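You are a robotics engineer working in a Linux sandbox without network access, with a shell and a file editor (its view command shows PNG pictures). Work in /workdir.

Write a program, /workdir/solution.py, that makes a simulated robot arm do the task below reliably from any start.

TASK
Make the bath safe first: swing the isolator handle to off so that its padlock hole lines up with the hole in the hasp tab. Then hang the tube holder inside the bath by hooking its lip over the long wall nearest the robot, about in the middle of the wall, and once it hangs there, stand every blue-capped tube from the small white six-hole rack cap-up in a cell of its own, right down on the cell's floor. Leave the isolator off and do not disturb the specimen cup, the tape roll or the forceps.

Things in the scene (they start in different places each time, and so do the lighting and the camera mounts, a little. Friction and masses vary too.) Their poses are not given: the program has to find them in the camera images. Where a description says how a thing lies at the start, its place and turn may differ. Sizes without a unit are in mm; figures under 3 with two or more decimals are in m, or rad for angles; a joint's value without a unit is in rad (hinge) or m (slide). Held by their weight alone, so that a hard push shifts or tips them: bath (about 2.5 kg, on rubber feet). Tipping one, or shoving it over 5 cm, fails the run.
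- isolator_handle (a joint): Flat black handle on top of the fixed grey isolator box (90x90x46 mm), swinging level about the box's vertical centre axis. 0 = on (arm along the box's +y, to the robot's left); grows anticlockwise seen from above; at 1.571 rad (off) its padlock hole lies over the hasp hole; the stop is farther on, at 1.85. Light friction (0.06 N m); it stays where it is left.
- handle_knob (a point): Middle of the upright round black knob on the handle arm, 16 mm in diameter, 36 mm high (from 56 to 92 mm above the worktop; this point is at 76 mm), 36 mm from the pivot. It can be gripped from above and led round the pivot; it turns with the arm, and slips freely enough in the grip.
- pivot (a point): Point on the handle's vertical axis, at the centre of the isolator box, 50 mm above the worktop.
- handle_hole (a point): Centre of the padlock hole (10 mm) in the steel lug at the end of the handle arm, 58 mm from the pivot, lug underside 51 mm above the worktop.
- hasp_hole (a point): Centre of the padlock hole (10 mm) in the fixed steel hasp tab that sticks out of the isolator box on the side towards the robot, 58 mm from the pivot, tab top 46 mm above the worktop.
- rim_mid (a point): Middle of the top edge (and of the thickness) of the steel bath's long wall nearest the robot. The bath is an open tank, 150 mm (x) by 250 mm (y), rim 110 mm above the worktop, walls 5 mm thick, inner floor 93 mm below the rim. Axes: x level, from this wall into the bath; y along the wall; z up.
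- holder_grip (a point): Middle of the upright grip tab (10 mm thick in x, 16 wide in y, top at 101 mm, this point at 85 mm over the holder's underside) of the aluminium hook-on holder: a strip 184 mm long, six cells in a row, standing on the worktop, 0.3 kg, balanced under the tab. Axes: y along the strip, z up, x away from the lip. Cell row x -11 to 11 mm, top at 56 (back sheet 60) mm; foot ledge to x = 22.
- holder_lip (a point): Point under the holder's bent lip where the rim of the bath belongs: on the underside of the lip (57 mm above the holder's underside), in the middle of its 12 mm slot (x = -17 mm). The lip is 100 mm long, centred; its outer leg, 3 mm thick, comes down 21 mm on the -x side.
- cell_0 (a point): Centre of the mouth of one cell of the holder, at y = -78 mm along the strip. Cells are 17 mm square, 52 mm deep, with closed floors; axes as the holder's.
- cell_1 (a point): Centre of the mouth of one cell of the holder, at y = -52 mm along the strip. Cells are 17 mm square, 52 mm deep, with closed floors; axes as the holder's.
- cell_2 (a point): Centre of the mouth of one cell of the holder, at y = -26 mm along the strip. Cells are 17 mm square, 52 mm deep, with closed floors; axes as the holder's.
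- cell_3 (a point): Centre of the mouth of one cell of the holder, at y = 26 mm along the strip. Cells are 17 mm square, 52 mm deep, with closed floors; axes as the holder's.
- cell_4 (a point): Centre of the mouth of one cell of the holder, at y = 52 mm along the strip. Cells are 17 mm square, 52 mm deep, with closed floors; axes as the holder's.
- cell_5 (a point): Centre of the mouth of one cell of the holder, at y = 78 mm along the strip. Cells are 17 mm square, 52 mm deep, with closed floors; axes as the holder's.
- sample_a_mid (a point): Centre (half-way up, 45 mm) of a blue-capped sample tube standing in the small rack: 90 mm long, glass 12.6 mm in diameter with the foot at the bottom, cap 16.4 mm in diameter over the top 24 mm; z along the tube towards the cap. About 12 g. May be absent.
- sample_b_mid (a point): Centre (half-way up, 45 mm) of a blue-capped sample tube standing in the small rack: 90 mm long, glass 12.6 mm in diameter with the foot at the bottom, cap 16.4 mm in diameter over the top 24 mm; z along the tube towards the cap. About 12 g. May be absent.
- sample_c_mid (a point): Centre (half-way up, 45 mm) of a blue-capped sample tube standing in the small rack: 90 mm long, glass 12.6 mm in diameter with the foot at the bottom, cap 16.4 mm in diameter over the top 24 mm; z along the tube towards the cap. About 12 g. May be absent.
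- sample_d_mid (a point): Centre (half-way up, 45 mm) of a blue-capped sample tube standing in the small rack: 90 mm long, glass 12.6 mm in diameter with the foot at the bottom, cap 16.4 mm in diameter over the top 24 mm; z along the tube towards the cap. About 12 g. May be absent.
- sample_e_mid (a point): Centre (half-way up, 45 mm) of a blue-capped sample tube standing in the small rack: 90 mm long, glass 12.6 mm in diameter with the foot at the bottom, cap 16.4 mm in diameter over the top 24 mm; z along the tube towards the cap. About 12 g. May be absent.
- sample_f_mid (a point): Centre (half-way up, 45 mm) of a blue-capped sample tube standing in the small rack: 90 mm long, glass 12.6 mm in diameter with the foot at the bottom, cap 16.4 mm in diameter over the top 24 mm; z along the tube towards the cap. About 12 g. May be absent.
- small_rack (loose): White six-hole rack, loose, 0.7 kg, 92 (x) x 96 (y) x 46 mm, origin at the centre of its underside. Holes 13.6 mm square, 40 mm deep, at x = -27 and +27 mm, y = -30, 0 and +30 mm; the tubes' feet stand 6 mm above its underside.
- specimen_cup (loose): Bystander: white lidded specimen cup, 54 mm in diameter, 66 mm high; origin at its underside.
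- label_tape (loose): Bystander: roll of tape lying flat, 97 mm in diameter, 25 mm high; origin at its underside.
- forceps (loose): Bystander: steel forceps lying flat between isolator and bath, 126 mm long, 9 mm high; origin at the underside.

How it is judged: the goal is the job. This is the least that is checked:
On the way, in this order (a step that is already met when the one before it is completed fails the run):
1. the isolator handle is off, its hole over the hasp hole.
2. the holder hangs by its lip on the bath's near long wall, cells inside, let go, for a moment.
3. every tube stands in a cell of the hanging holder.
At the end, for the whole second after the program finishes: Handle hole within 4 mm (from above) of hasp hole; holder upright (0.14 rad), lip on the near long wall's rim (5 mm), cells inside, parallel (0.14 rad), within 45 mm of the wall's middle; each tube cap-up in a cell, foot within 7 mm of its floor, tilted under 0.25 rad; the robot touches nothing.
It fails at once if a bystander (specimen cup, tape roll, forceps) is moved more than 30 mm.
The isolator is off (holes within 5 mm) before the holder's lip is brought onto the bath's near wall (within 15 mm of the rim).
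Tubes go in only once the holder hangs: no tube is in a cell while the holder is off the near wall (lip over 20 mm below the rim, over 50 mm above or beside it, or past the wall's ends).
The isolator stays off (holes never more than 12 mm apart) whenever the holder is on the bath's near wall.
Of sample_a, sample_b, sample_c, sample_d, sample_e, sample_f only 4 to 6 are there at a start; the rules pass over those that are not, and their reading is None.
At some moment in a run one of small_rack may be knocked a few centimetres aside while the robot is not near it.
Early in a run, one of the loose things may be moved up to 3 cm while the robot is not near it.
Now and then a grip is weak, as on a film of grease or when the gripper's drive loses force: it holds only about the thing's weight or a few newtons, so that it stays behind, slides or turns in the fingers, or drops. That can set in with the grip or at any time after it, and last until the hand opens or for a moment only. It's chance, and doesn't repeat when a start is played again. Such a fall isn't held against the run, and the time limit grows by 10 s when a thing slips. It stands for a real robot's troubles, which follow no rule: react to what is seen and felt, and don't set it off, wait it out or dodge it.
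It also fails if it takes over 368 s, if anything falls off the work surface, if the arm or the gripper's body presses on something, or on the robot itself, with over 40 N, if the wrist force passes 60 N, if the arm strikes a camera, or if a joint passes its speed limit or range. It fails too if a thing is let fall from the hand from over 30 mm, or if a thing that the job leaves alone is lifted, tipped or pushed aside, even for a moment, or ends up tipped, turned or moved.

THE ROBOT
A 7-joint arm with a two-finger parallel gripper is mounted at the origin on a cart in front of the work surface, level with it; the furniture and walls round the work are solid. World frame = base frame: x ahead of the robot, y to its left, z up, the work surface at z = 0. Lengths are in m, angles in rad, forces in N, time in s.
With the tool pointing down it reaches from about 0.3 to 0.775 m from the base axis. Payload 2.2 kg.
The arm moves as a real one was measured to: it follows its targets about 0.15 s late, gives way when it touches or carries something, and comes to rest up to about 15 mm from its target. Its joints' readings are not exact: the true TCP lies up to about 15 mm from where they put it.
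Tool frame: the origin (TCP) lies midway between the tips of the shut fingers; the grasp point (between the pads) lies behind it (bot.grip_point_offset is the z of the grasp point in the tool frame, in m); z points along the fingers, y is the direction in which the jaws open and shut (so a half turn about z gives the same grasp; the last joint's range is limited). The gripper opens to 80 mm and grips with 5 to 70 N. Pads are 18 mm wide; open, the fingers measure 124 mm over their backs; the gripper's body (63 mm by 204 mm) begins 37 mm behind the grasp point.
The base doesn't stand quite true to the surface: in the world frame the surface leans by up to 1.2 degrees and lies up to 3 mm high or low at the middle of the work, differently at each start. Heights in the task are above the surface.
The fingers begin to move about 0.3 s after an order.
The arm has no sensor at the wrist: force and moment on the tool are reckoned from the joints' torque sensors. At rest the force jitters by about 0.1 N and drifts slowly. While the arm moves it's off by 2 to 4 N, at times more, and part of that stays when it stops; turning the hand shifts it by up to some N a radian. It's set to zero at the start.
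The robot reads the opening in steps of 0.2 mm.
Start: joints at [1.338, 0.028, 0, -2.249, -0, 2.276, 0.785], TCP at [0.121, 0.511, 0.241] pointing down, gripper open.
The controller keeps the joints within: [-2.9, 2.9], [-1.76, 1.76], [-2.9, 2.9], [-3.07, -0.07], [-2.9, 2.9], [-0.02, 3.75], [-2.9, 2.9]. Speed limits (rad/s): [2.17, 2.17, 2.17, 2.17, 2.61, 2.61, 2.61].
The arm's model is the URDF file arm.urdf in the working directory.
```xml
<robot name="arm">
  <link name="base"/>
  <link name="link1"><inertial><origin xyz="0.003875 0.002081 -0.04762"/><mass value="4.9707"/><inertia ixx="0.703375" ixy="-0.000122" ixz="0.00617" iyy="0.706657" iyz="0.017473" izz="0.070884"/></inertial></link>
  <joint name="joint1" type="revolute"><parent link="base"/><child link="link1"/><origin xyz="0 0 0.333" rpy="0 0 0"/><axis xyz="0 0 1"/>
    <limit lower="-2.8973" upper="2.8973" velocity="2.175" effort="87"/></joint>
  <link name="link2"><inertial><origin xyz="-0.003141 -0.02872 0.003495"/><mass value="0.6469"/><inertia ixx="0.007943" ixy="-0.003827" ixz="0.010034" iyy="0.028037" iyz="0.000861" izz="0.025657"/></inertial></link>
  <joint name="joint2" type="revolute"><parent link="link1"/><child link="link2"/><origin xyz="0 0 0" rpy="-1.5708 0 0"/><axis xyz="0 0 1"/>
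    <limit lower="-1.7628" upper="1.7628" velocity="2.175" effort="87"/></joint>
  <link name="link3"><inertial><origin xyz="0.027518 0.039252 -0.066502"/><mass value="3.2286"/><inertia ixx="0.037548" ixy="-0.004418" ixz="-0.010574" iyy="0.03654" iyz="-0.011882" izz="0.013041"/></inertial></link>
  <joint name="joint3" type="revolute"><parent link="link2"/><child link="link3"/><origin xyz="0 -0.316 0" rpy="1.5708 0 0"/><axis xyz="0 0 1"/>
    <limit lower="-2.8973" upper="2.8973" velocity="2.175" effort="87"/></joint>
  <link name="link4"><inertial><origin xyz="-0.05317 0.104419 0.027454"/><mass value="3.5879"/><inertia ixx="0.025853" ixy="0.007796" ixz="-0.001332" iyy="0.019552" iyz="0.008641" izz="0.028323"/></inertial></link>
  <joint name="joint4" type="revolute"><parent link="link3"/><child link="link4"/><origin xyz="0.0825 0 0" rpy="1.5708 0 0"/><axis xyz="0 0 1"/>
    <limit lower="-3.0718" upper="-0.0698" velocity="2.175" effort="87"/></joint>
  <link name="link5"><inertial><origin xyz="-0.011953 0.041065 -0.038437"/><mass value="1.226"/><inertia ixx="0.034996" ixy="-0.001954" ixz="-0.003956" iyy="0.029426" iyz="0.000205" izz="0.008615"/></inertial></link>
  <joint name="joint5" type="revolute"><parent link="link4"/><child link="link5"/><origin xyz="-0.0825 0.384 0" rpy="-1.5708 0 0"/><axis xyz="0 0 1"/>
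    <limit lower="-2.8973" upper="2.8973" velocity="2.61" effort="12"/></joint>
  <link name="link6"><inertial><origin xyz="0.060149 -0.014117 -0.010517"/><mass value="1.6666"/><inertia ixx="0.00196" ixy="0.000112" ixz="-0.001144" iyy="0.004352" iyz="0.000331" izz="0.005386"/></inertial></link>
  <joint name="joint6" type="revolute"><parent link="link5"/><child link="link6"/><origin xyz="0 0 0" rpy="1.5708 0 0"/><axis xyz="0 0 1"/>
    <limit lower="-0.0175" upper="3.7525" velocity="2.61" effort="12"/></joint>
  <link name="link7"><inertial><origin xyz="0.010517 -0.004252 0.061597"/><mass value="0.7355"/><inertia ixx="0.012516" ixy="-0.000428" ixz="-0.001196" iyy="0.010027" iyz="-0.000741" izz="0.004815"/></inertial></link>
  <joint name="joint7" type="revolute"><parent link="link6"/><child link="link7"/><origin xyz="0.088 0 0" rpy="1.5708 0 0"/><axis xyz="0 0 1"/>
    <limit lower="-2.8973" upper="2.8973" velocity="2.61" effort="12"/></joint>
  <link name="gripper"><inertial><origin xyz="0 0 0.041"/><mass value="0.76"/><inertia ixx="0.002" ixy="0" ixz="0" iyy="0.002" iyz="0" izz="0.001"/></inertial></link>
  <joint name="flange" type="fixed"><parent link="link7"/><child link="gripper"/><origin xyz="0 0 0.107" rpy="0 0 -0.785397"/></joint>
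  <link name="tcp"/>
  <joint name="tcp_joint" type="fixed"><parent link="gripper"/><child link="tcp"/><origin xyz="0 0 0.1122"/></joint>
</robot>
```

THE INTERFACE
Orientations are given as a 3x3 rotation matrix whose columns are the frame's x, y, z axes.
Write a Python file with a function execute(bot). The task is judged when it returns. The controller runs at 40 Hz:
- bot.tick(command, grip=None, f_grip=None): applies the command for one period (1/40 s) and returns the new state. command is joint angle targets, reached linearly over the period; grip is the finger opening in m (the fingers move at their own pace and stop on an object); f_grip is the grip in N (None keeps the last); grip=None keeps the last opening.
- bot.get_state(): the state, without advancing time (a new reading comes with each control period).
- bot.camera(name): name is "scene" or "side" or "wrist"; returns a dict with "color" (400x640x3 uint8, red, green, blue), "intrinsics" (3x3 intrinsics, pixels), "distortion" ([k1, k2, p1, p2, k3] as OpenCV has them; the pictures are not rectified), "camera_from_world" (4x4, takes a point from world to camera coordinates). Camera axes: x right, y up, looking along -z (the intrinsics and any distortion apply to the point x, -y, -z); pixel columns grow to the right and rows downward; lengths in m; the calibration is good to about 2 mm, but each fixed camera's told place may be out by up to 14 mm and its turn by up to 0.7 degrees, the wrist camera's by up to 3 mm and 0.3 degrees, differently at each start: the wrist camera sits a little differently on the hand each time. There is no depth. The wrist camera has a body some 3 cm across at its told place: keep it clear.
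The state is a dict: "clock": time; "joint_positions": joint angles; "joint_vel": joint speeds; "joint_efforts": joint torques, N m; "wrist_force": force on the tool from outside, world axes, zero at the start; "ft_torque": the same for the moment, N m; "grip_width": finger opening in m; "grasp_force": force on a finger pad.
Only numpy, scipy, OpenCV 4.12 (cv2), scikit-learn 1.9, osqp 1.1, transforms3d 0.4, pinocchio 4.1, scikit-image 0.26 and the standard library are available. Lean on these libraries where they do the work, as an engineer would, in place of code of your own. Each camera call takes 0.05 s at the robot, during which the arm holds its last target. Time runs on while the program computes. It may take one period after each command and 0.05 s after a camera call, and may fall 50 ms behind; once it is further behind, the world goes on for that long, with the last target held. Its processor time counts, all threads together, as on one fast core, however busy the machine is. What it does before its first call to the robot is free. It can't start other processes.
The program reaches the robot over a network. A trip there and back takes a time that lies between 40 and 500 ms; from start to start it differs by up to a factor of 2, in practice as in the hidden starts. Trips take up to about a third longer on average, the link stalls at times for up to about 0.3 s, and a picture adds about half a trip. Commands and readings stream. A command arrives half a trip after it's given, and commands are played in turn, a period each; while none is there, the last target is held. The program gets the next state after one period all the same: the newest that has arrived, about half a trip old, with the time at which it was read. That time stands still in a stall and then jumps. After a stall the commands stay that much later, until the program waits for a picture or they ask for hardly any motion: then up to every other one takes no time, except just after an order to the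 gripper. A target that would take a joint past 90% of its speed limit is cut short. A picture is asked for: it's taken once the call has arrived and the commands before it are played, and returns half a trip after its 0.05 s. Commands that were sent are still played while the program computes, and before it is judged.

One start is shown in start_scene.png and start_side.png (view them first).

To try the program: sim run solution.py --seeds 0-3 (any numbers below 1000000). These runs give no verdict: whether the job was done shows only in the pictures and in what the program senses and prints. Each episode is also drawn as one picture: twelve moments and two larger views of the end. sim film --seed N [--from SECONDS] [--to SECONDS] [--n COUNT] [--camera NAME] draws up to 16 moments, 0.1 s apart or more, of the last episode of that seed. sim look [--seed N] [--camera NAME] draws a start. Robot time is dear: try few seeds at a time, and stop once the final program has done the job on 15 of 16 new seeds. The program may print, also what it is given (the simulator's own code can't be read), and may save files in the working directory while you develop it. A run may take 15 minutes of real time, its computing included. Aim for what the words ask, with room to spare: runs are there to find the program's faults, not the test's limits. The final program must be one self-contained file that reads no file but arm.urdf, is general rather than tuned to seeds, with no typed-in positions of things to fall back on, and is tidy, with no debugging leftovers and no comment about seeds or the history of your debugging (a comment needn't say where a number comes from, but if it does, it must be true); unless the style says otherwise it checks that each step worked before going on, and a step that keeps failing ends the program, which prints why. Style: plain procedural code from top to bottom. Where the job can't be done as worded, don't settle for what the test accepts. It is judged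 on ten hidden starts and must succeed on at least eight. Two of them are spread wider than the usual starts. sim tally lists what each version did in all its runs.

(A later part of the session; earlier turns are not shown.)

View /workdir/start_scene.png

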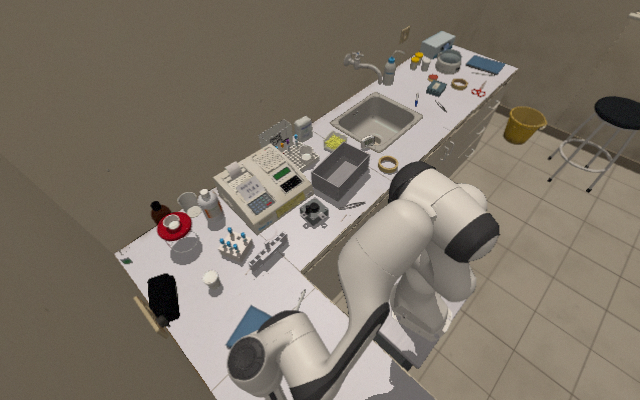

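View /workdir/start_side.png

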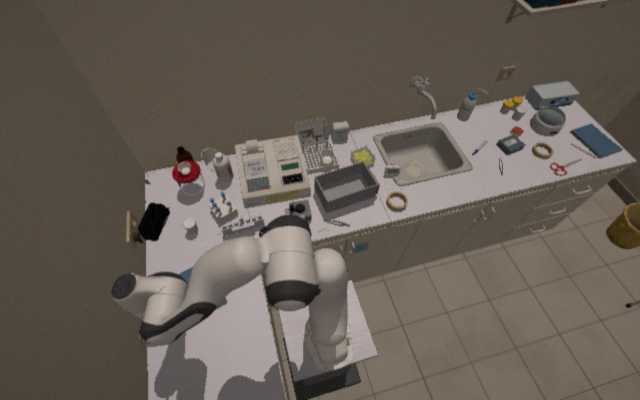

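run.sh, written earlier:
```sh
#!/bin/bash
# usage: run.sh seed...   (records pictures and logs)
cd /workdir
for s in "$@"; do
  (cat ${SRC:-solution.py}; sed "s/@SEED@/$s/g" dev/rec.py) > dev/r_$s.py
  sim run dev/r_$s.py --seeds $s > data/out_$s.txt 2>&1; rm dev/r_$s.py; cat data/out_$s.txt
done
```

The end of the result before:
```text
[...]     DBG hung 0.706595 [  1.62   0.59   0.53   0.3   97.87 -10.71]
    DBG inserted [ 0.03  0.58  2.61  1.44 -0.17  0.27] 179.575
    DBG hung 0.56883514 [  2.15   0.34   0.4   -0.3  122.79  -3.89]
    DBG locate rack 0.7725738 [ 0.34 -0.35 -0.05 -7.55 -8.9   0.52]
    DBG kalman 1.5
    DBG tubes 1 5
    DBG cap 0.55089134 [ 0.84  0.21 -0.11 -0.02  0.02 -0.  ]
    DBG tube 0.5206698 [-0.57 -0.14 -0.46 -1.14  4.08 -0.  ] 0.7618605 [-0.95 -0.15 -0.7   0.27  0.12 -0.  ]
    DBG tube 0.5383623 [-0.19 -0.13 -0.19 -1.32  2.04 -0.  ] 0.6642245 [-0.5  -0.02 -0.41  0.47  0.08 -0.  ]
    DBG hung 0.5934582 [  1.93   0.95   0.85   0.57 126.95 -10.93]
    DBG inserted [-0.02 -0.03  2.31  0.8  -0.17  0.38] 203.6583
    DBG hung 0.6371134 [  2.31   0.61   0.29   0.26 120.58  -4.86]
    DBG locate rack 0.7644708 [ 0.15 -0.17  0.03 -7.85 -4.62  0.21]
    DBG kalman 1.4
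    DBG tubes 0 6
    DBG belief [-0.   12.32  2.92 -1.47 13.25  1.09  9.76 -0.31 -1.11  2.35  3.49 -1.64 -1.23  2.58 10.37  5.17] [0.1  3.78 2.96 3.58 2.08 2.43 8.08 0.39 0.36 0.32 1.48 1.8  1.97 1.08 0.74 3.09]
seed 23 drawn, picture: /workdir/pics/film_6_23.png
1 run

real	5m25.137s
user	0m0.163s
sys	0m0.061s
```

```bash
cd /workdir; grep survey data/out_1.txt; cat > dev/grips.py <<'E'
import sys,pickle,numpy as np
for s in sys.argv[1:]:
    log,pics=pickle.load(open(f'data/run_{s}.pkl','rb'));t=np.array([l[1]['clock'] for l in log]);f=np.array([l[1]['grasp_force'] for l in log]);w=np.array([l[1]['grip_width'] for l in log])
    o=[(i,l[2]) for i,l in enumerate(log) if l[2]];out=[]
    for (i,k),(j,_) in zip(o,o[1:]+[(len(log),0)]):
        if k['grip']==0:
            a=i+50
            if a<j: out.append('%.0fs:F%.1f-%.1f/w%.1f-%.1f'%(t[i],f[a:j].min(),f[a:j].max(),w[a:j].min()*1e3,w[a:j].max()*1e3))
    print(s,*out)
E
python3 dev/grips.py 0 1 11 23; python3 dev/ov.py 1 "[2,14,20]" RACK; cp /tmp/a.png /tmp/b.png; python3 dev/show.py data/run_1.pkl "[2,14,15,18,19,24]"
```

View /tmp/a.png

```text
    DBG survey 0.32 isolator 0.23 0.27 [ 0.35  0.43 -0.01]
    DBG survey 0.32 bath 0.24 0.39 [ 0.69  0.13 -0.01]
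    DBG survey 0.32 holder 0.52 0.7 [0.45 0.37 0.01]
    DBG survey 0.32 rack 0.45 0.7 [0.62 0.29 0.01]
    DBG survey 0.02 isolator 0.55 0.72 [0.51 0.04 0.01]
    DBG survey 0.02 bath 0.43 0.37 [ 0.54 -0.14  0.01]
    DBG survey 0.02 holder 0.3 0.21 [ 0.58  0.08 -0.  ]
    DBG survey 0.02 rack 0.34 0.36 [ 0.51  0.04 -0.01]
    DBG survey -0.28 isolator 0.18 0.15 [ 0.67 -0.17  0.  ]
    DBG survey -0.28 bath 0.82 0.94 [ 0.56 -0.26  0.  ]
    DBG survey -0.28 holder 0.31 0.26 [ 0.64 -0.18 -0.03]
    DBG survey -0.28 rack 0.25 0.34 [ 0.51 -0.17  0.  ]
0 17s:F20.0-20.0/w15.5-15.5 34s:F60.0-60.0/w9.6-9.6 58s:F24.9-25.0/w15.7-15.7 83s:F24.9-25.0/w15.7-15.7 108s:F24.9-25.2/w15.7-15.7 133s:F24.9-25.1/w15.7-15.7 159s:F24.9-25.1/w15.7-15.7
1 16s:F20.0-20.0/w15.5-15.5 39s:F60.0-60.0/w9.6-9.6 65s:F25.0-25.0/w15.7-15.7 91s:F22.6-25.0/w15.7-15.7
11 17s:F20.0-20.0/w15.5-15.5 38s:F60.0-60.0/w9.6-9.6 63s:F25.0-25.0/w15.7-15.7 89s:F25.0-25.0/w15.7-15.7 117s:F25.0-25.0/w15.7-15.7 142s:F25.0-25.0/w15.7-15.7 168s:F25.0-25.0/w15.7-15.7
23 18s:F20.0-20.0/w15.5-15.5 41s:F60.0-60.0/w9.6-9.6 66s:F25.0-25.0/w15.7-15.7 91s:F25.0-25.0/w15.7-15.7 118s:F25.0-25.0/w15.7-15.7 142s:F25.0-25.0/w15.7-15.7 166s:F25.0-25.0/w15.7-15.7 192s:F25.0-25.0/w15.7-15.7
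```

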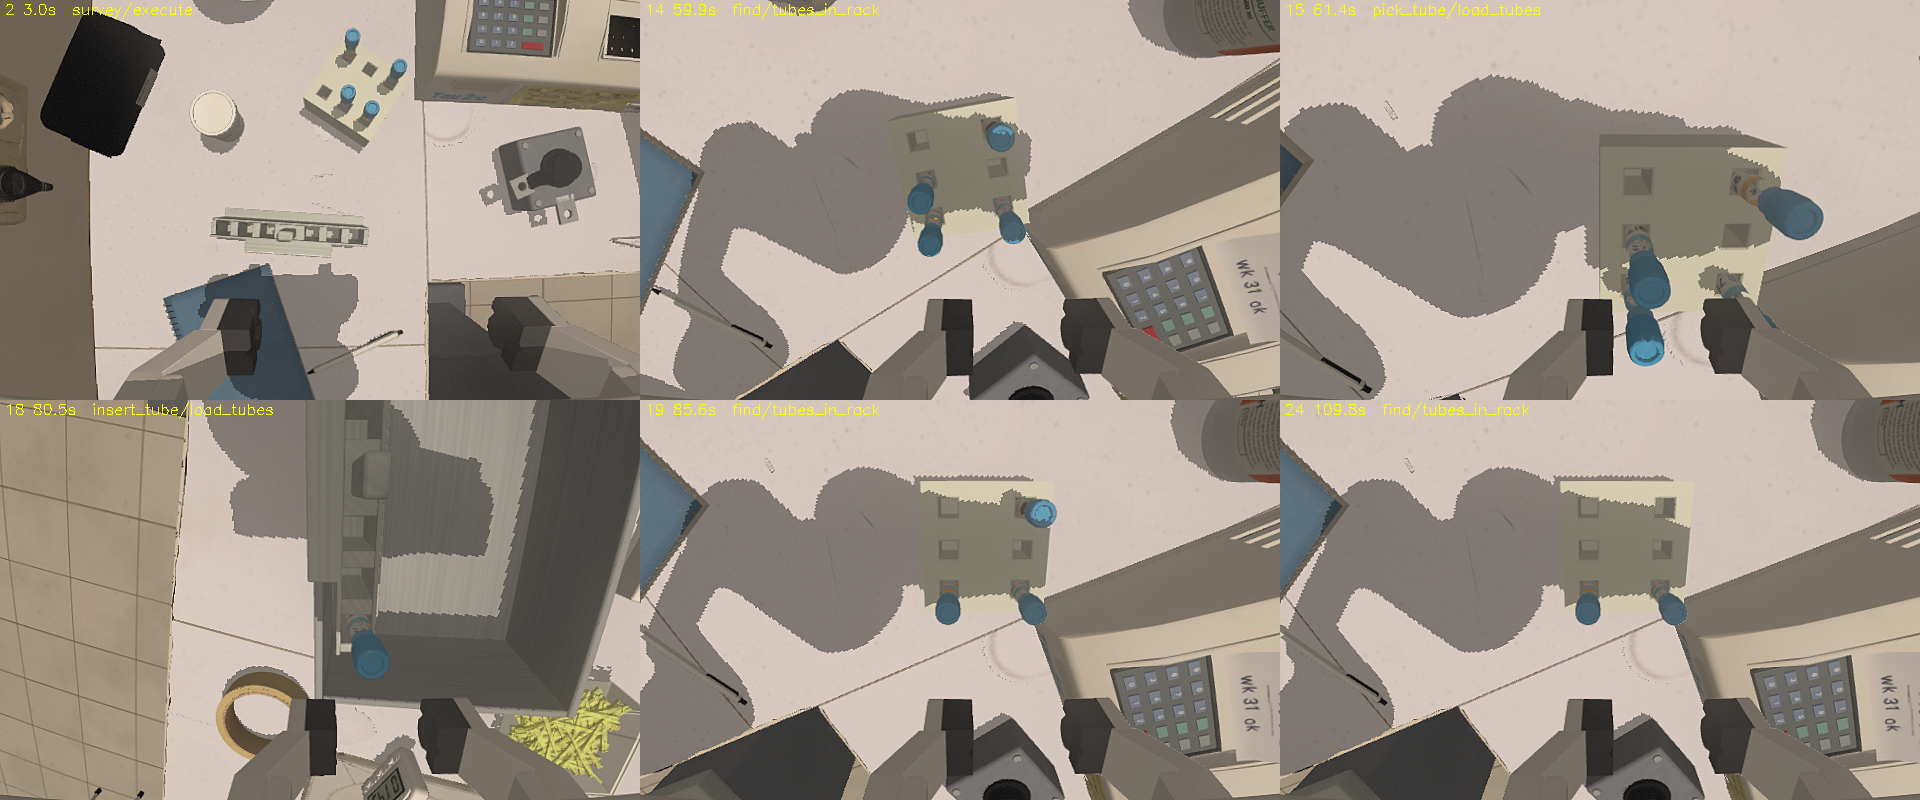

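```bash
cd /workdir; cat > /tmp/t.py <<'E'
import sys; sys.path.insert(0,'dev')
from ov import *
ims=[]
for s in (0,1,11,23):
    log,pics,fits=load(s)
    for n,p in enumerate(pics):
        if 'tubes_in_rack' in p['stack'] and n<22 or n==2 or (s==0 and n in(14,22)) or n==17:
            im=p['color'].astype(np.float32);f=im[::4,::4].reshape(-1,3);g=f.mean(1);m=np.median(f/g[:,None].clip(1),0)
            w=im/m;ra=(w[...,2]-w[...,0])/(w[...,2]+w[...,0]+10);ra=cv2.blur(ra,(3,3))
            c=cv2.erode((ra>.16).astype(np.uint8),np.ones((9,9)))>0
            print(s,n,m,np.percentile(ra[c],[2,50,98]) if c.any() else '')
            ims.append(cv2.applyColorMap((ra*500).clip(0,255).astype(np.uint8),cv2.COLORMAP_JET)[:,100:540])
sheet(ims,'/tmp/a.png')
log,pics,fits=load(1)
print([(round(l[1]['clock'],2),round(l[1]['grasp_force'],1)) for l in log if 91.5<l[1]['clock']<103 and l[1]['grasp_force']<24.8])
E
python3 /tmp/t.py
```

View /tmp/a.png

```text
0 2 [1.01 1.   0.99] [0.18 0.19 0.36]
0 14 [1.01 0.99 1.  ] [0.33 0.36 0.39]
0 17 [1.02 1.   0.98] [0.25 0.37 0.38]
0 22 [1.01 0.99 1.  ] [0.35 0.38 0.4 ]
1 2 [1.07 1.   0.94] [0.17 0.18 0.2 ]
1 14 [1.07 1.   0.94] [0.18 0.19 0.31]
1 17 [1.07 1.01 0.93] [0.23 0.35 0.37]
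1 19 [1.07 1.   0.94] [0.18 0.19 0.32]
11 2 [1.03 0.99 0.98] [0.18 0.19 0.38]
11 14 [1.03 0.98 0.98] [0.18 0.19 0.4 ]
11 17 [1.04 1.   0.96] [0.27 0.4  0.42]
11 19 [1.03 0.98 0.98] [0.18 0.19 0.4 ]
23 2 [1.07 1.   0.93] [0.18 0.19 0.4 ]
23 14 [1.07 1.   0.93] [0.18 0.19 0.4 ]
23 17 [1.08 1.   0.93] [0.27 0.4  0.41]
23 19 [1.07 1.   0.93] [0.18 0.19 0.39]
[(91.53, 0.0), (91.55, 0.4), (93.58, 22.6), (93.61, 22.6), (93.63, 22.6), (93.66, 22.6), (93.68, 22.6), (93.71, 22.6), (93.73, 22.6), (93.76, 22.6), (93.78, 22.6), (93.81, 22.6), (93.83, 22.6), (93.86, 22.6), (93.88, 22.6), (93.91, 22.6), (93.93, 22.6), (93.96, 22.6), (93.98, 22.6), (94.01, 22.6), (94.03, 22.6), (94.06, 22.6), (94.08, 22.6), (94.11, 22.6), (94.13, 22.6), (94.16, 22.6), (94.18, 22.6), (94.21, 22.6), (94.23, 22.6), (94.26, 22.6), (94.28, 22.6), (94.31, 22.6), (94.33, 22.6), (94.36, 22.6), (94.38, 22.6), (94.41, 22.6), (94.43, 22.6), (94.46, 22.6), (94.48, 22.6), (94.51, 22.6), (94.53, 22.6), (94.56, 22.6), (94.58, 22.6), (94.61, 22.6), (94.63, 22.6), (94.66, 22.6), (94.68, 22.6), (94.71, 22.6), (94.73, 22.6), (94.76, 22.6), (94.78, 22.6), (94.81, 22.6), (94.83, 22.6), (94.86, 22.6), (94.88, 22.6), (94.91, 22.6), (94.93, 22.6), (94.96, 22.6), (94.98, 22.6), (95.01, 22.6), (95.03, 22.6), (95.06, 22.6), (95.08, 22.6), (95.11, 22.6), (95.13, 22.6), (95.16, 22.6), (95.18, 22.6), (95.21, 22.6), (95.23, 22.6), (95.26, 22.6), (95.28, 22.6), (95.31, 22.6), (95.33, 22.6), (95.36, 22.6), (95.38, 22.6), (95.41, 22.6), (95.43, 22.6), (95.46, 22.6), (95.48, 22.6), (95.51, 22.6), (95.53, 22.6), (95.56, 22.6), (95.58, 22.6), (95.61, 22.6), (95.63, 22.6), (95.66, 22.6), (95.68, 22.6), (95.71, 22.6), (95.73, 22.6), (95.76, 22.6), (95.78, 22.6), (95.81, 22.6), (95.83, 22.6), (95.86, 22.6), (95.88, 22.6), (95.91, 22.6), (95.93, 22.6), (95.96, 22.6), (95.98, 22.6), (96.01, 22.6), (96.03, 22.6), (96.06, 22.6), (96.08, 22.6), (96.11, 22.6), (96.13, 22.6), (96.16, 22.6), (96.18, 22.6), (96.21, 22.6), (96.23, 22.6), (96.26, 22.6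), (96.28, 22.6), (96.31, 22.6), (96.33, 22.6), (96.36, 22.6), (96.38, 22.6), (96.41, 22.6), (96.43, 22.6), (96.46, 22.6), (96.48, 22.6), (96.51, 22.6), (96.53, 22.6), (96.56, 22.6), (96.58, 22.6), (96.61, 22.6), (96.63, 22.6), (96.66, 22.6), (96.68, 22.6), (96.71, 22.6), (96.73, 22.6), (96.76, 22.6), (96.78, 22.6), (96.81, 22.6), (96.83, 22.6), (96.86, 22.6), (96.88, 22.6), (96.91, 22.6), (96.93, 22.6), (96.96, 22.6), (96.98, 22.6), (97.01, 22.6), (97.03, 22.6), (97.06, 22.6), (97.08, 22.6), (97.11, 22.6), (97.13, 22.6), (97.16, 22.6), (97.18, 22.6), (97.21, 22.6), (97.23, 22.6), (97.26, 22.6), (97.28, 22.6), (97.31, 22.6), (97.33, 22.6), (97.36, 22.6), (97.38, 22.6), (97.41, 22.6), (97.43, 22.6), (97.46, 22.6), (97.48, 22.6), (97.51, 22.6), (97.53, 22.6), (97.56, 22.6), (97.58, 22.6), (97.61, 22.6), (97.63, 22.6), (97.66, 22.6), (97.68, 22.6), (97.71, 22.6), (97.73, 22.6), (97.76, 22.6), (97.78, 22.6), (97.81, 22.6), (97.83, 22.6), (97.86, 22.6), (97.88, 22.6), (97.91, 22.6), (97.93, 22.6), (97.96, 22.6), (97.98, 22.6), (98.01, 22.6), (98.03, 22.6), (98.06, 22.6), (98.08, 22.6), (98.11, 22.6), (98.13, 22.6), (98.16, 22.6), (98.18, 22.6), (98.21, 22.6), (98.23, 22.6), (98.26, 22.6), (98.28, 22.6), (98.31, 22.6), (98.33, 22.6), (98.36, 22.6), (98.38, 22.6), (98.41, 22.6), (98.43, 22.6), (98.46, 22.6), (98.48, 22.6), (98.51, 22.6), (98.53, 22.6), (98.56, 22.6), (98.58, 22.6), (98.61, 22.6), (98.63, 22.6), (98.66, 22.6), (98.68, 22.6), (98.71, 22.6), (98.73, 22.6), (98.76, 22.6), (98.78, 22.6), (98.81, 22.6), (98.83, 22.6), (98.86, 22.6), (98.88, 22.6), (98.91, 22.6), (98.93, 22.6), (98.96, 22.6), (98.98, 22.6), (99.01, 22.6), (99.03, 22.6), (99.06, 22.6), (99.32, 22.6), (99.43, 22.6), (99.46, 22.6), (99.48, 22.6), (99.51, 22.6), (99.53, 22.6), (99.56, 22.6), (99.58, 22.6), (99.61, 22.6), (99.63, 22.6), (99.66, 22.6), (99.68, 22.6), (99.71, 22.6), (99.73, 22.6), (99.76, 22.6), (99.78, 22.6), (99.81, 22.6), (99.83, 22.6), (99.86, 22.6), (99.88, 22.6), (99.91, 22.6), (99.93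, 22.6), (99.96, 22.6), (99.98, 22.6), (100.01, 22.6), (100.03, 22.6), (100.06, 22.6), (100.08, 22.6), (100.11, 22.6), (100.13, 22.6), (100.16, 22.6), (100.18, 22.6), (100.21, 22.6), (100.23, 22.6), (100.26, 22.6), (100.28, 22.6), (100.31, 22.6), (100.33, 22.6), (100.36, 22.6), (100.38, 22.6), (100.41, 22.6), (100.43, 22.6), (100.46, 22.6), (100.48, 22.6), (100.51, 22.6), (100.53, 22.6), (100.56, 22.6), (100.58, 22.6), (100.61, 22.6), (100.63, 22.6), (100.66, 22.6), (100.68, 22.6), (100.71, 22.6), (100.73, 22.6), (100.76, 22.6), (100.78, 22.6), (100.81, 22.6), (100.83, 22.6), (100.86, 22.6), (100.88, 22.6), (100.91, 22.6), (100.93, 22.6), (100.96, 22.6), (100.98, 22.6), (101.01, 22.6), (101.03, 22.6), (101.06, 22.6), (101.08, 22.6), (101.11, 22.6), (101.13, 22.6), (101.16, 22.6), (101.18, 22.6), (101.21, 22.6), (101.23, 22.6), (101.26, 22.6), (101.28, 22.6), (101.31, 22.6), (101.33, 22.6), (101.36, 22.6), (101.38, 22.6), (101.41, 22.6), (101.43, 22.6), (101.46, 22.6), (101.48, 22.6), (101.51, 22.6), (101.53, 22.6), (101.56, 22.6), (101.58, 22.6), (101.61, 22.6), (101.63, 22.6), (101.66, 22.6), (101.68, 22.6), (101.71, 22.6), (101.73, 22.6), (101.76, 22.6), (101.78, 22.6), (101.81, 22.6), (101.83, 22.6), (101.86, 22.6), (101.88, 22.6), (101.91, 22.6), (101.93, 22.6), (101.96, 22.6), (101.98, 22.6), (102.01, 22.6), (102.03, 22.6), (102.06, 22.6), (102.08, 22.6), (102.11, 22.6), (102.13, 22.6), (102.16, 22.6), (102.18, 22.6), (102.21, 22.6), (102.23, 22.6), (102.26, 22.6), (102.28, 22.6), (102.31, 22.6), (102.33, 22.6), (102.36, 22.6), (102.38, 22.6), (102.41, 22.6), (102.43, 22.6), (102.46, 22.6), (102.48, 22.6), (102.51, 22.6), (102.53, 22.6), (102.56, 22.6), (102.58, 22.6), (102.61, 22.6), (102.63, 22.6), (102.66, 22.6), (102.68, 22.6), (102.71, 22.6), (102.73, 22.6), (102.76, 22.6), (102.78, 22.6), (102.81, 22.6), (102.83, 22.6), (102.86, 22.6), (102.88, 22.6), (102.91, 22.6), (102.93, 22.6), (102.96, 22.6), (102.98, 0.0)]
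```

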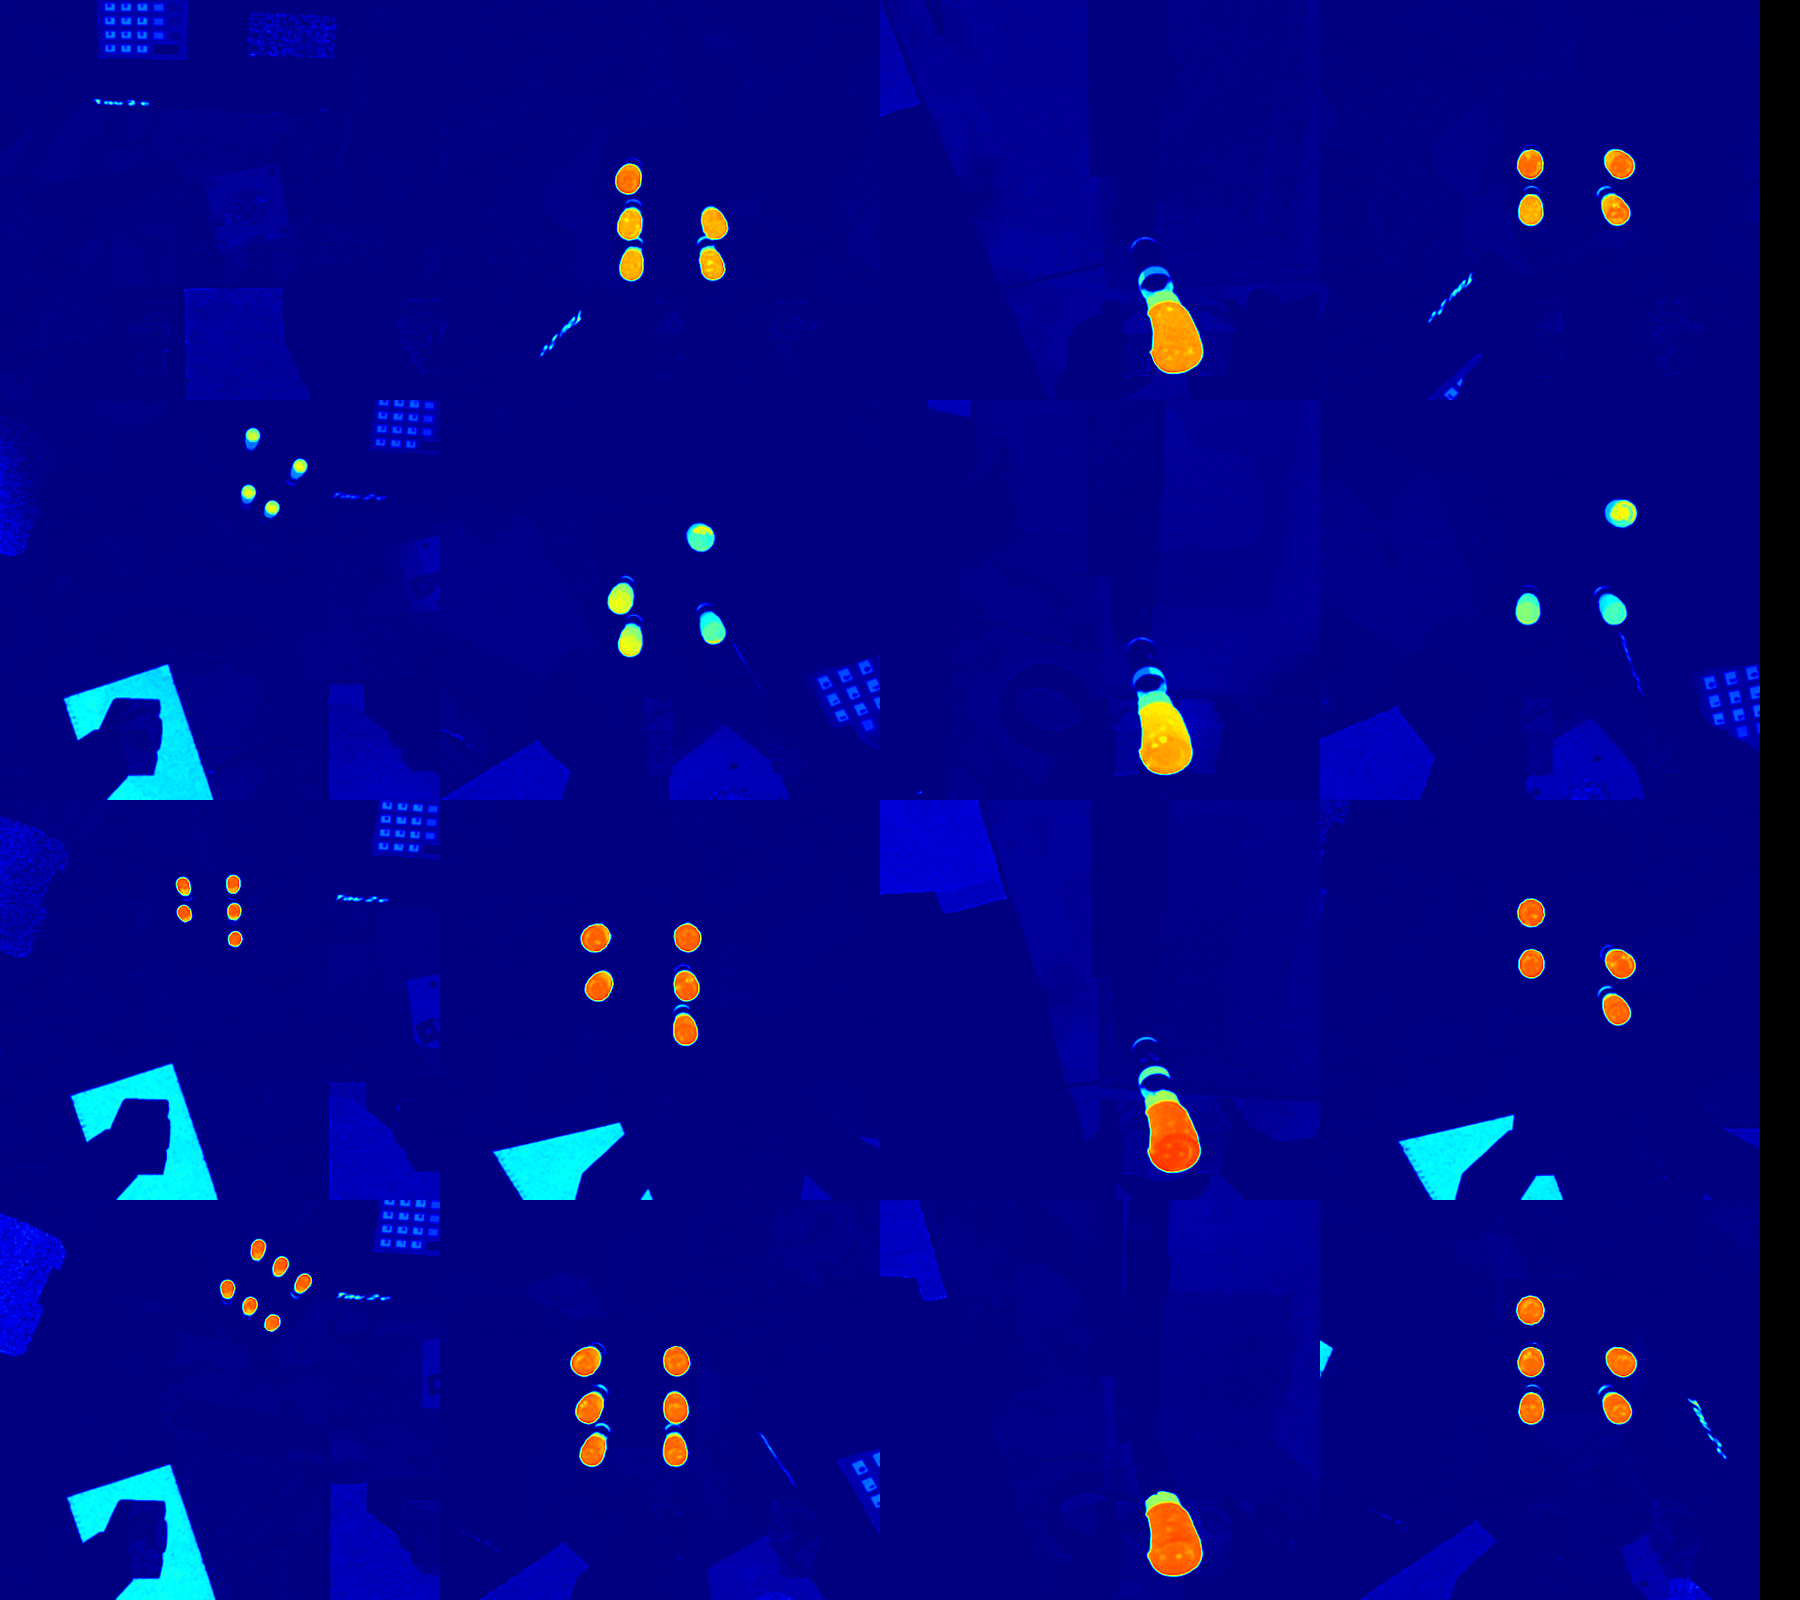

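```bash
cd /workdir; python3 - <<'E'
s=open('solution.py').read()
def rep(a,b):
    global s
    assert s.count(a)==1,a
    s=s.replace(a,b)
def between(a,b,new):
    global s
    i=s.index(a);j=s.index(b,i);s=s[:i]+new+s[j:]
rep("from scipy.optimize","from scipy.ndimage import uniform_filter1d\nfrom scipy.optimize")
between("CAP = [disc","FINGER = ",'''VIVID = {"shade": 2.0, "top": 0.0, "corners": 24, "step": 2}
CAP = [disc(0, 0, 7.8, 71.5, 89.5, **VIVID), disc(0, 0, 6.4, 66, 71.5, **VIVID)]
FOOT = [disc(0, 0, 6.1 * np.sin(a), 6.2 - 6.1 * np.cos(a), 6.3, **VIVID) for a in (0.4, 0.8, 1.2)]
FOOT += [disc(0, 0, 6.1, 6.2, 15, **VIVID)]
TUBE_ENDS = CAP + FOOT
GLASS = [disc(0, 0, 6.15, 14, 65.9, **VIVID)]
TUBE = TUBE_ENDS + GLASS
''')
rep('"blue": (view.blue, view.valid)','"tint": (view.tint, view.valid)')
between("    blue = image[..., 2]","    view.tool, view.camera",'''    coarse = image[::4, ::4].reshape(-1, 3) + 1
    red, _, blue = cv2.split(image / np.median(coarse / coarse.mean(1, keepdims=True), axis=0))
    caps = (cv2.blur(blue - red, (3, 3)) > 0.11 * (blue + red) + 2).astype(np.uint8)
    view = SimpleNamespace(image=image, tint=np.dstack([blue - red, red - blue]).clip(0), caps=caps, valid=valid,
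                           clear=valid * (cv2.dilate(caps, np.ones((5, 5))) == 0), K=wide, q=r.q, finger=FINGER,
                           opening=r.state["grip_width"])
''')
rep('''    pose = calibrate(r, view, name, found)
''','''    pose = found.pose if r.hung is not None else calibrate(r, view, name, found)
''')
rep("places={})","places={}, hung=None)")
rep('''    return follow(r, np.stack([np.interp(at, times, joint) for joint in path.T], 1), **contact)
''','''    path = np.stack([np.interp(at, times, joint) for joint in path.T], 1)
    if len(goals) > 1:
        path = uniform_filter1d(np.pad(path, ((5, 5), (0, 0)), "edge"), 11, axis=0, mode="nearest")
    return follow(r, path, **contact)
''')
between("    start = tool(r)\n    for T in (raised(start","\n\ndef arrive",'''    start = tool(r)
    if norm(goal[:2, 3] - start[:2, 3]) < 5 * MM:
        height = 0.0
    go(r, raised(start, max(0, height - start[2, 3])), raised(goal, max(0, height - goal[2, 3])), goal)
''')
between("    travel(r, hooked(10, 75)","def hang_holder",'''    travel(r, hooked(10, 75), hooked(10, 85)[2, 3])
    for inward, up in ((3, 32), (0, 26)):
        view = look(r)
        held = holder_in_hand(r, view, held)
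        if held is None:
            return False
        see_bath(r, view, [(HOLDER, view.tool @ held)])
        arrive(r, hooked(inward, up), 0.06)
    move(r, hooked(0, 12), hooked(-4.5, 5), hooked(-4.5, -1.5), speed=0.02, limit=8, free=False)
    print("DBG down", apart(hooked(0, 0), tool(r)) * 1e3)
    if tool(r)[2, 3] > hooked(0, 5)[2, 3]:
        raise Failed("lip blocked")
    r.hung = tool(r) @ held
    let_go(r, 36 * MM, 0.06)
    return True


def see_bath(r, view, others):
    found = fit(view, BATH, r.places["bath"], np.array([2 * MM, 2 * MM, 0.5 * MM, 0.002, 0.002, 0.005]), others,
                reach=5, about=RIM[:3, 3])
    print("DBG bath", found.score, apart(r.places["bath"] @ RIM, found.pose @ RIM) * 1e3)
    if found.score > 0.55:
        r.places["bath"] = levelled(found.pose @ RIM) @ frame(x=-RIM[0, 3])


def see_hung(r, view, others=()):
    """Find the holder on the rim. Returns whether it was seen.

    The wall may lie anywhere in the lip's slot, and the holder leans until its bottom edge touches the wall.
    """
    see_bath(r, view, [(HOLDER, r.hung), *others])
    rim = r.places["bath"] @ RIM
    along = apply(inv(rim) @ r.hung, LIP)[1]
    guesses = [nudged(rim, np.array([slide * MM, along, 0, 0, (slide + 3.5) / 57, 0])) @ frame(*-LIP)
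               for slide in (-3.5, -1.2, 1.2, 3.5)]
    spread, others = np.array([2 * MM, 3 * MM, 1 * MM, 0.005, 0.02, 0.02]), [(BATH, r.places["bath"]), *others]

    def merit(found):
        slide, *_, lean, _ = apart(rim, found.pose @ frame(*LIP))
        return found.score - 2 * max(0, abs(lean - (slide / MM + 3.5) / 57) - 0.015)

    found = max((fit(view, HOLDER, T, spread, others, reach=5, about=LIP) for T in [r.hung, *guesses]), key=merit)
    print("DBG hung", found.score, apart(rim, found.pose @ frame(*LIP)) * 1e3)
    if found.score > 0.4:
        r.hung = found.pose
    return found.score > 0.4


''')
between("    pinch = apply(inv(held)","def over_rack",'''    def fitted(shape, guess, spread):
        return fit(view, shape, guess, np.array(spread), [(GLASS, guess)], 6, "tint", about=(0, 0, 80 * MM))

    found = fitted(TUBE_ENDS, view.tool @ held, [1.5 * MM, 0.7 * MM, 2 * MM, 0.005, 0.02, 1e-3])
    foot = fitted(FOOT, found.pose, [1e-4] * 3 + [1e-3] * 3)
    print("DBG tube", found.score, foot.score, apart(view.tool @ held, found.pose) * 1e3)
    return held


''')
rep('''channel="blue")''','''channel="tint")''')
rep("@ inv(held), 0.245)","@ inv(held), 0.255)")
open('solution.py','w').write(s)
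s=open('dev/ov.py').read()
s=s.replace("in('blue','all')","in('tint','all')").replace("v.blue if blue=='blue'","v.tint if blue=='tint'");open('dev/ov.py','w').write(s)
E
cat > dev/batch.sh <<'E'
#!/bin/bash
cd /workdir; cp ${SRC:-solution.py} /tmp/src_$$.py; export SRC=/tmp/src_$$.py
echo "$@" | tr ' ' '\n' | xargs -P 3 -I{} sh -c 'dev/run.sh {} >/dev/null'
E
chmod +x dev/batch.sh; time dev/batch.sh 1 20 25; for s in 1 20 25; do grep -v -e survey -e kalman data/out_$s.txt; done; python3 dev/grips.py 1 20 25
```

```text
seed 1: ran (65.93 s, 3.47 s of it while the program computed)
  peaks (forces smoothed over 0.04 s; joint_speed as a share of its limit): {'wrist_N': 4.32, 'joint_speed': 0.46}
  printed:
    DBG mount [ 72.56 -21.71 -91.78] 0.275
    DBG pads 0.66557974 [-1.28 -1.7  -0.96  2.14 -0.44 -0.46]
    DBG locate isolator 0.81446356 [ -2.87   1.58   0.16  -4.32   4.68 -14.13]
    DBG handle 0.8864178 0.1922932836342348 12.7333
    DBG arc end [-0.37  0.17  0.36 -0.93 -5.06 -4.52]
    DBG locate isolator 0.7463042 [ 0.01 -0.14 -0.22 -0.93  1.38  0.42]
    DBG handle 0.79658216 1.5758658636270282 24.8
    DBG locate bath 0.91376585 [ 4.98  3.46  0.05  0.65 -0.44  3.82]
    DBG locate holder 0.8170968 [-4.53  6.33  1.63  7.03  2.29 11.14]
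    DBG locate holder 0.86738867 [-0.09  0.15  0.46  2.71  4.55 -1.74]
    DBG held 0.85446596 [-0.26  0.48 -0.33 10.7   0.68  0.64]
    DBG held 0.7631489 [-0.02 -0.18 -0.05 -4.39  0.49  0.12]
    DBG bath 0.9393671 [-1.88 -0.3   0.13  0.88 -2.4  -1.22]
    DBG held 0.7905677 [ 0.07  0.03  0.02  0.09 -1.1   0.26]
    DBG bath 0.9461506 [-0.04  0.   -0.09  1.23 -3.73 -0.21]
    DBG down [-0.1  -3.7  -1.04 -0.72 -0.19 -0.7 ]
    DBG bath 0.93488395 [ 0.04  0.16  0.2   0.54 -0.86  0.39]
    DBG hung 0.87906027 [  3.45  -0.     0.56   1.44 121.11   1.29]
    DBG locate rack 0.71550477 [-17.66 -18.76  -0.28  -4.77   2.27 173.65]
    DBG tubes 4 0
    DBG cap 0.53832537 [-0.68 -1.19 -0.06  0.03  0.01  0.  ]
    Traceback (most recent call last):
      File "/workdir/dev/r_1.py", line 867, in execute
        try:_inner(r)
            ~~~~~~^^^
      File "/workdir/dev/r_1.py", line 843, in execute
        load_tubes(r)
        ~~~~~~~~~~^^^
      File "/workdir/dev/r_1.py", line 824, in load_tubes
        held = pick_tube(r, tubes[0], tubes[1:])
      File "/workdir/dev/r_1.py", line 788, in pick_tube
        return tube_in_hand(r, look(r), held)
      File "/workdir/dev/r_1.py", line 752, in tube_in_hand
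        found = fitted(TUBE_ENDS, view.tool @ held, [1.5 * MM, 0.7 * MM, 2 * MM, 0.005, 0.02, 1e-3])
      File "/workdir/dev/r_1.py", line 750, in fitted
        return fit(view, shape, guess, np.array(spread), [(GLASS, guess)], 6, "tint", about=(0, 0, 80 * MM))
    TypeError: fit() takes from 4 to 5 positional arguments but 7 were given
seed 1 drawn, picture: /workdir/pics/film_10_1.png
1 run
seed 20: ran (76.69 s, 3.92 s of it while the program computed)
  peaks (forces smoothed over 0.04 s; joint_speed as a share of its limit): {'wrist_N': 3.61, 'joint_speed': 0.46}
  printed:
    DBG mount [ 72.57 -21.71 -91.78] 0.3167
    DBG pads 0.9289356 [ 0.04  0.47 -1.52  2.55 -2.26  0.15]
    DBG locate isolator 0.797714 [-2.04  1.24 -0.36 -7.31  3.03 -7.64]
    DBG handle 0.74180037 0.053755735055226184 13.6083
    DBG arc end [ 0.46 -0.6   0.09 -0.35 -3.92 -4.03]
    DBG locate isolator 0.73870355 [ 0.05 -0.24 -0.21 -4.33  0.46  0.33]
    DBG handle 0.66005 1.5883403046896665 27.7583
    DBG locate bath 0.8817409 [ 5.38  1.21  0.22 -1.89  2.11 -2.41]
    DBG locate holder 0.6959337 [-19.92  -8.21   0.19   1.68   1.37   8.55]
    DBG locate holder 0.79700273 [-0.21  1.07  1.23  6.73  2.4   1.51]
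    DBG held 0.6778606 [-0.57  0.16  0.58 -6.97 -1.14 -0.07]
    DBG held 0.6491743 [-0.12 -0.38  0.19 -9.69 -1.37 -3.94]
    DBG bath 0.95001465 [-1.18 -0.24  0.02  0.19 -2.68  0.06]
    DBG held 0.60928833 [ 0.12  0.84 -0.88 13.96  1.07  2.92]
    DBG bath 0.90449667 [ 0.31  0.26 -0.19  0.33 -2.58  0.23]
    DBG down [-0.09 -3.69 -1.31 -1.88 -0.09  1.12]
    DBG bath 0.7674751 [-0.28  0.01  0.18 -0.26 -1.02 -0.04]
    DBG hung 0.8266261 [  3.48  -0.59   0.67  -0.56 123.01  -0.37]
    DBG locate rack 0.785725 [-4.58  0.77  0.71  0.02  5.    7.78]
    DBG tubes 4 0
    DBG cap 0.61883724 [ 0.11 -1.05 -0.08  0.01  0.02 -0.  ]
    DBG locate rack 0.77257055 [-0.17  0.12  0.17  2.12  3.42 -0.54]
    DBG tubes 4 0
    DBG cap 0.6788441 [-0.17 -0.97 -0.14 -0.01  0.02 -0.  ]
    Traceback (most recent call last):
      File "/workdir/dev/r_20.py", line 867, in execute
        try:_inner(r)
            ~~~~~~^^^
      File "/workdir/dev/r_20.py", line 843, in execute
        load_tubes(r)
        ~~~~~~~~~~^^^
      File "/workdir/dev/r_20.py", line 824, in load_tubes
        held = pick_tube(r, tubes[0], tubes[1:])
      File "/workdir/dev/r_20.py", line 788, in pick_tube
        return tube_in_hand(r, look(r), held)
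      File "/workdir/dev/r_20.py", line 752, in tube_in_hand
        found = fitted(TUBE_ENDS, view.tool @ held, [1.5 * MM, 0.7 * MM, 2 * MM, 0.005, 0.02, 1e-3])
      File "/workdir/dev/r_20.py", line 750, in fitted
        return fit(view, shape, guess, np.array(spread), [(GLASS, guess)], 6, "tint", about=(0, 0, 80 * MM))
    TypeError: fit() takes from 4 to 5 positional arguments but 7 were given
seed 20 drawn, picture: /workdir/pics/film_11_20.png
1 run
seed 25: ran (61.73 s, 3.74 s of it while the program computed)
  peaks (forces smoothed over 0.04 s; joint_speed as a share of its limit): {'wrist_N': 3.64, 'joint_speed': 0.46}
  printed:
    DBG mount [ 72.56 -21.71 -91.78] 0.25
    DBG pads 0.6614747 [-1.63 -1.46 -0.68  2.79  1.14 -2.01]
    DBG locate isolator 0.77097094 [ -4.41   3.27  -0.73   0.48   0.   -15.56]
    DBG handle 0.8446902 0.04291508341681996 13.1167
    DBG arc end [-0.02 -0.11  0.23 -0.94 -4.77 -3.72]
    DBG locate isolator 0.7914331 [ 0.17 -0.17 -0.47  0.77 -1.63 -0.63]
    DBG handle 0.6713655 1.57665224376195 26.0833
    DBG locate bath 0.84012926 [-0.95  0.8  -0.19  1.34  5.83  1.17]
    DBG locate holder 0.7685776 [-1.32  0.77  1.06  0.46 13.09  0.56]
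    DBG locate holder 0.7371826 [ 0.06 -0.34  0.06 -7.36  0.18 -0.25]
    DBG held 0.7882097 [ 0.26  0.56 -0.41 10.35  3.11  2.9 ]
    DBG held 0.8224347 [0.01 0.17 0.21 0.16 0.59 0.35]
    DBG bath 0.64352465 [ 0.95 -1.06  0.55  0.34 -3.16 -2.72]
    DBG held 0.8071755 [ 0.04  0.19 -0.18  3.7   0.67  1.36]
    DBG bath 0.735945 [-0.07  0.02  0.91  0.44 -1.94 -1.97]
    DBG down [-0.17 -3.35 -0.01 -1.77 -0.91 -1.69]
    DBG bath 0.72974014 [ 0.02  0.55 -0.29 -0.59 -1.39 -0.88]
    DBG hung 0.76910263 [  3.41  -0.54  -0.21  -0.57 122.21   1.73]
    DBG locate rack 0.7565008 [-3.17  1.32  2.06  0.39  0.53 -0.19]
    DBG tubes 6 0
    DBG cap 0.8074442 [-0.5  -0.22 -0.08 -0.03 -0.   -0.  ]
    Traceback (most recent call last):
      File "/workdir/dev/r_25.py", line 867, in execute
        try:_inner(r)
            ~~~~~~^^^
      File "/workdir/dev/r_25.py", line 843, in execute
        load_tubes(r)
        ~~~~~~~~~~^^^
      File "/workdir/dev/r_25.py", line 824, in load_tubes
        held = pick_tube(r, tubes[0], tubes[1:])
      File "/workdir/dev/r_25.py", line 788, in pick_tube
        return tube_in_hand(r, look(r), held)
      File "/workdir/dev/r_25.py", line 752, in tube_in_hand
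        found = fitted(TUBE_ENDS, view.tool @ held, [1.5 * MM, 0.7 * MM, 2 * MM, 0.005, 0.02, 1e-3])
      File "/workdir/dev/r_25.py", line 750, in fitted
        return fit(view, shape, guess, np.array(spread), [(GLASS, guess)], 6, "tint", about=(0, 0, 80 * MM))
    TypeError: fit() takes from 4 to 5 positional arguments but 7 were given
seed 25 drawn, picture: /workdir/pics/film_9_25.png
1 run
1 16s:F20.0-20.0/w15.5-15.5 37s:F60.0-60.0/w9.6-9.6 62s:F25.0-25.0/w15.7-15.7
20 18s:F20.0-20.0/w15.5-15.5 40s:F60.0-60.0/w9.6-9.6 63s:F0.0-0.4/w0.5-16.4 72s:F25.0-25.0/w15.7-15.7
25 17s:F20.0-20.0/w15.5-15.5 36s:F60.0-60.0/w9.6-9.6 58s:F17.2-17.2/w16.0-16.0

real	1m27.630s
user	0m0.137s
sys	0m0.029s
```

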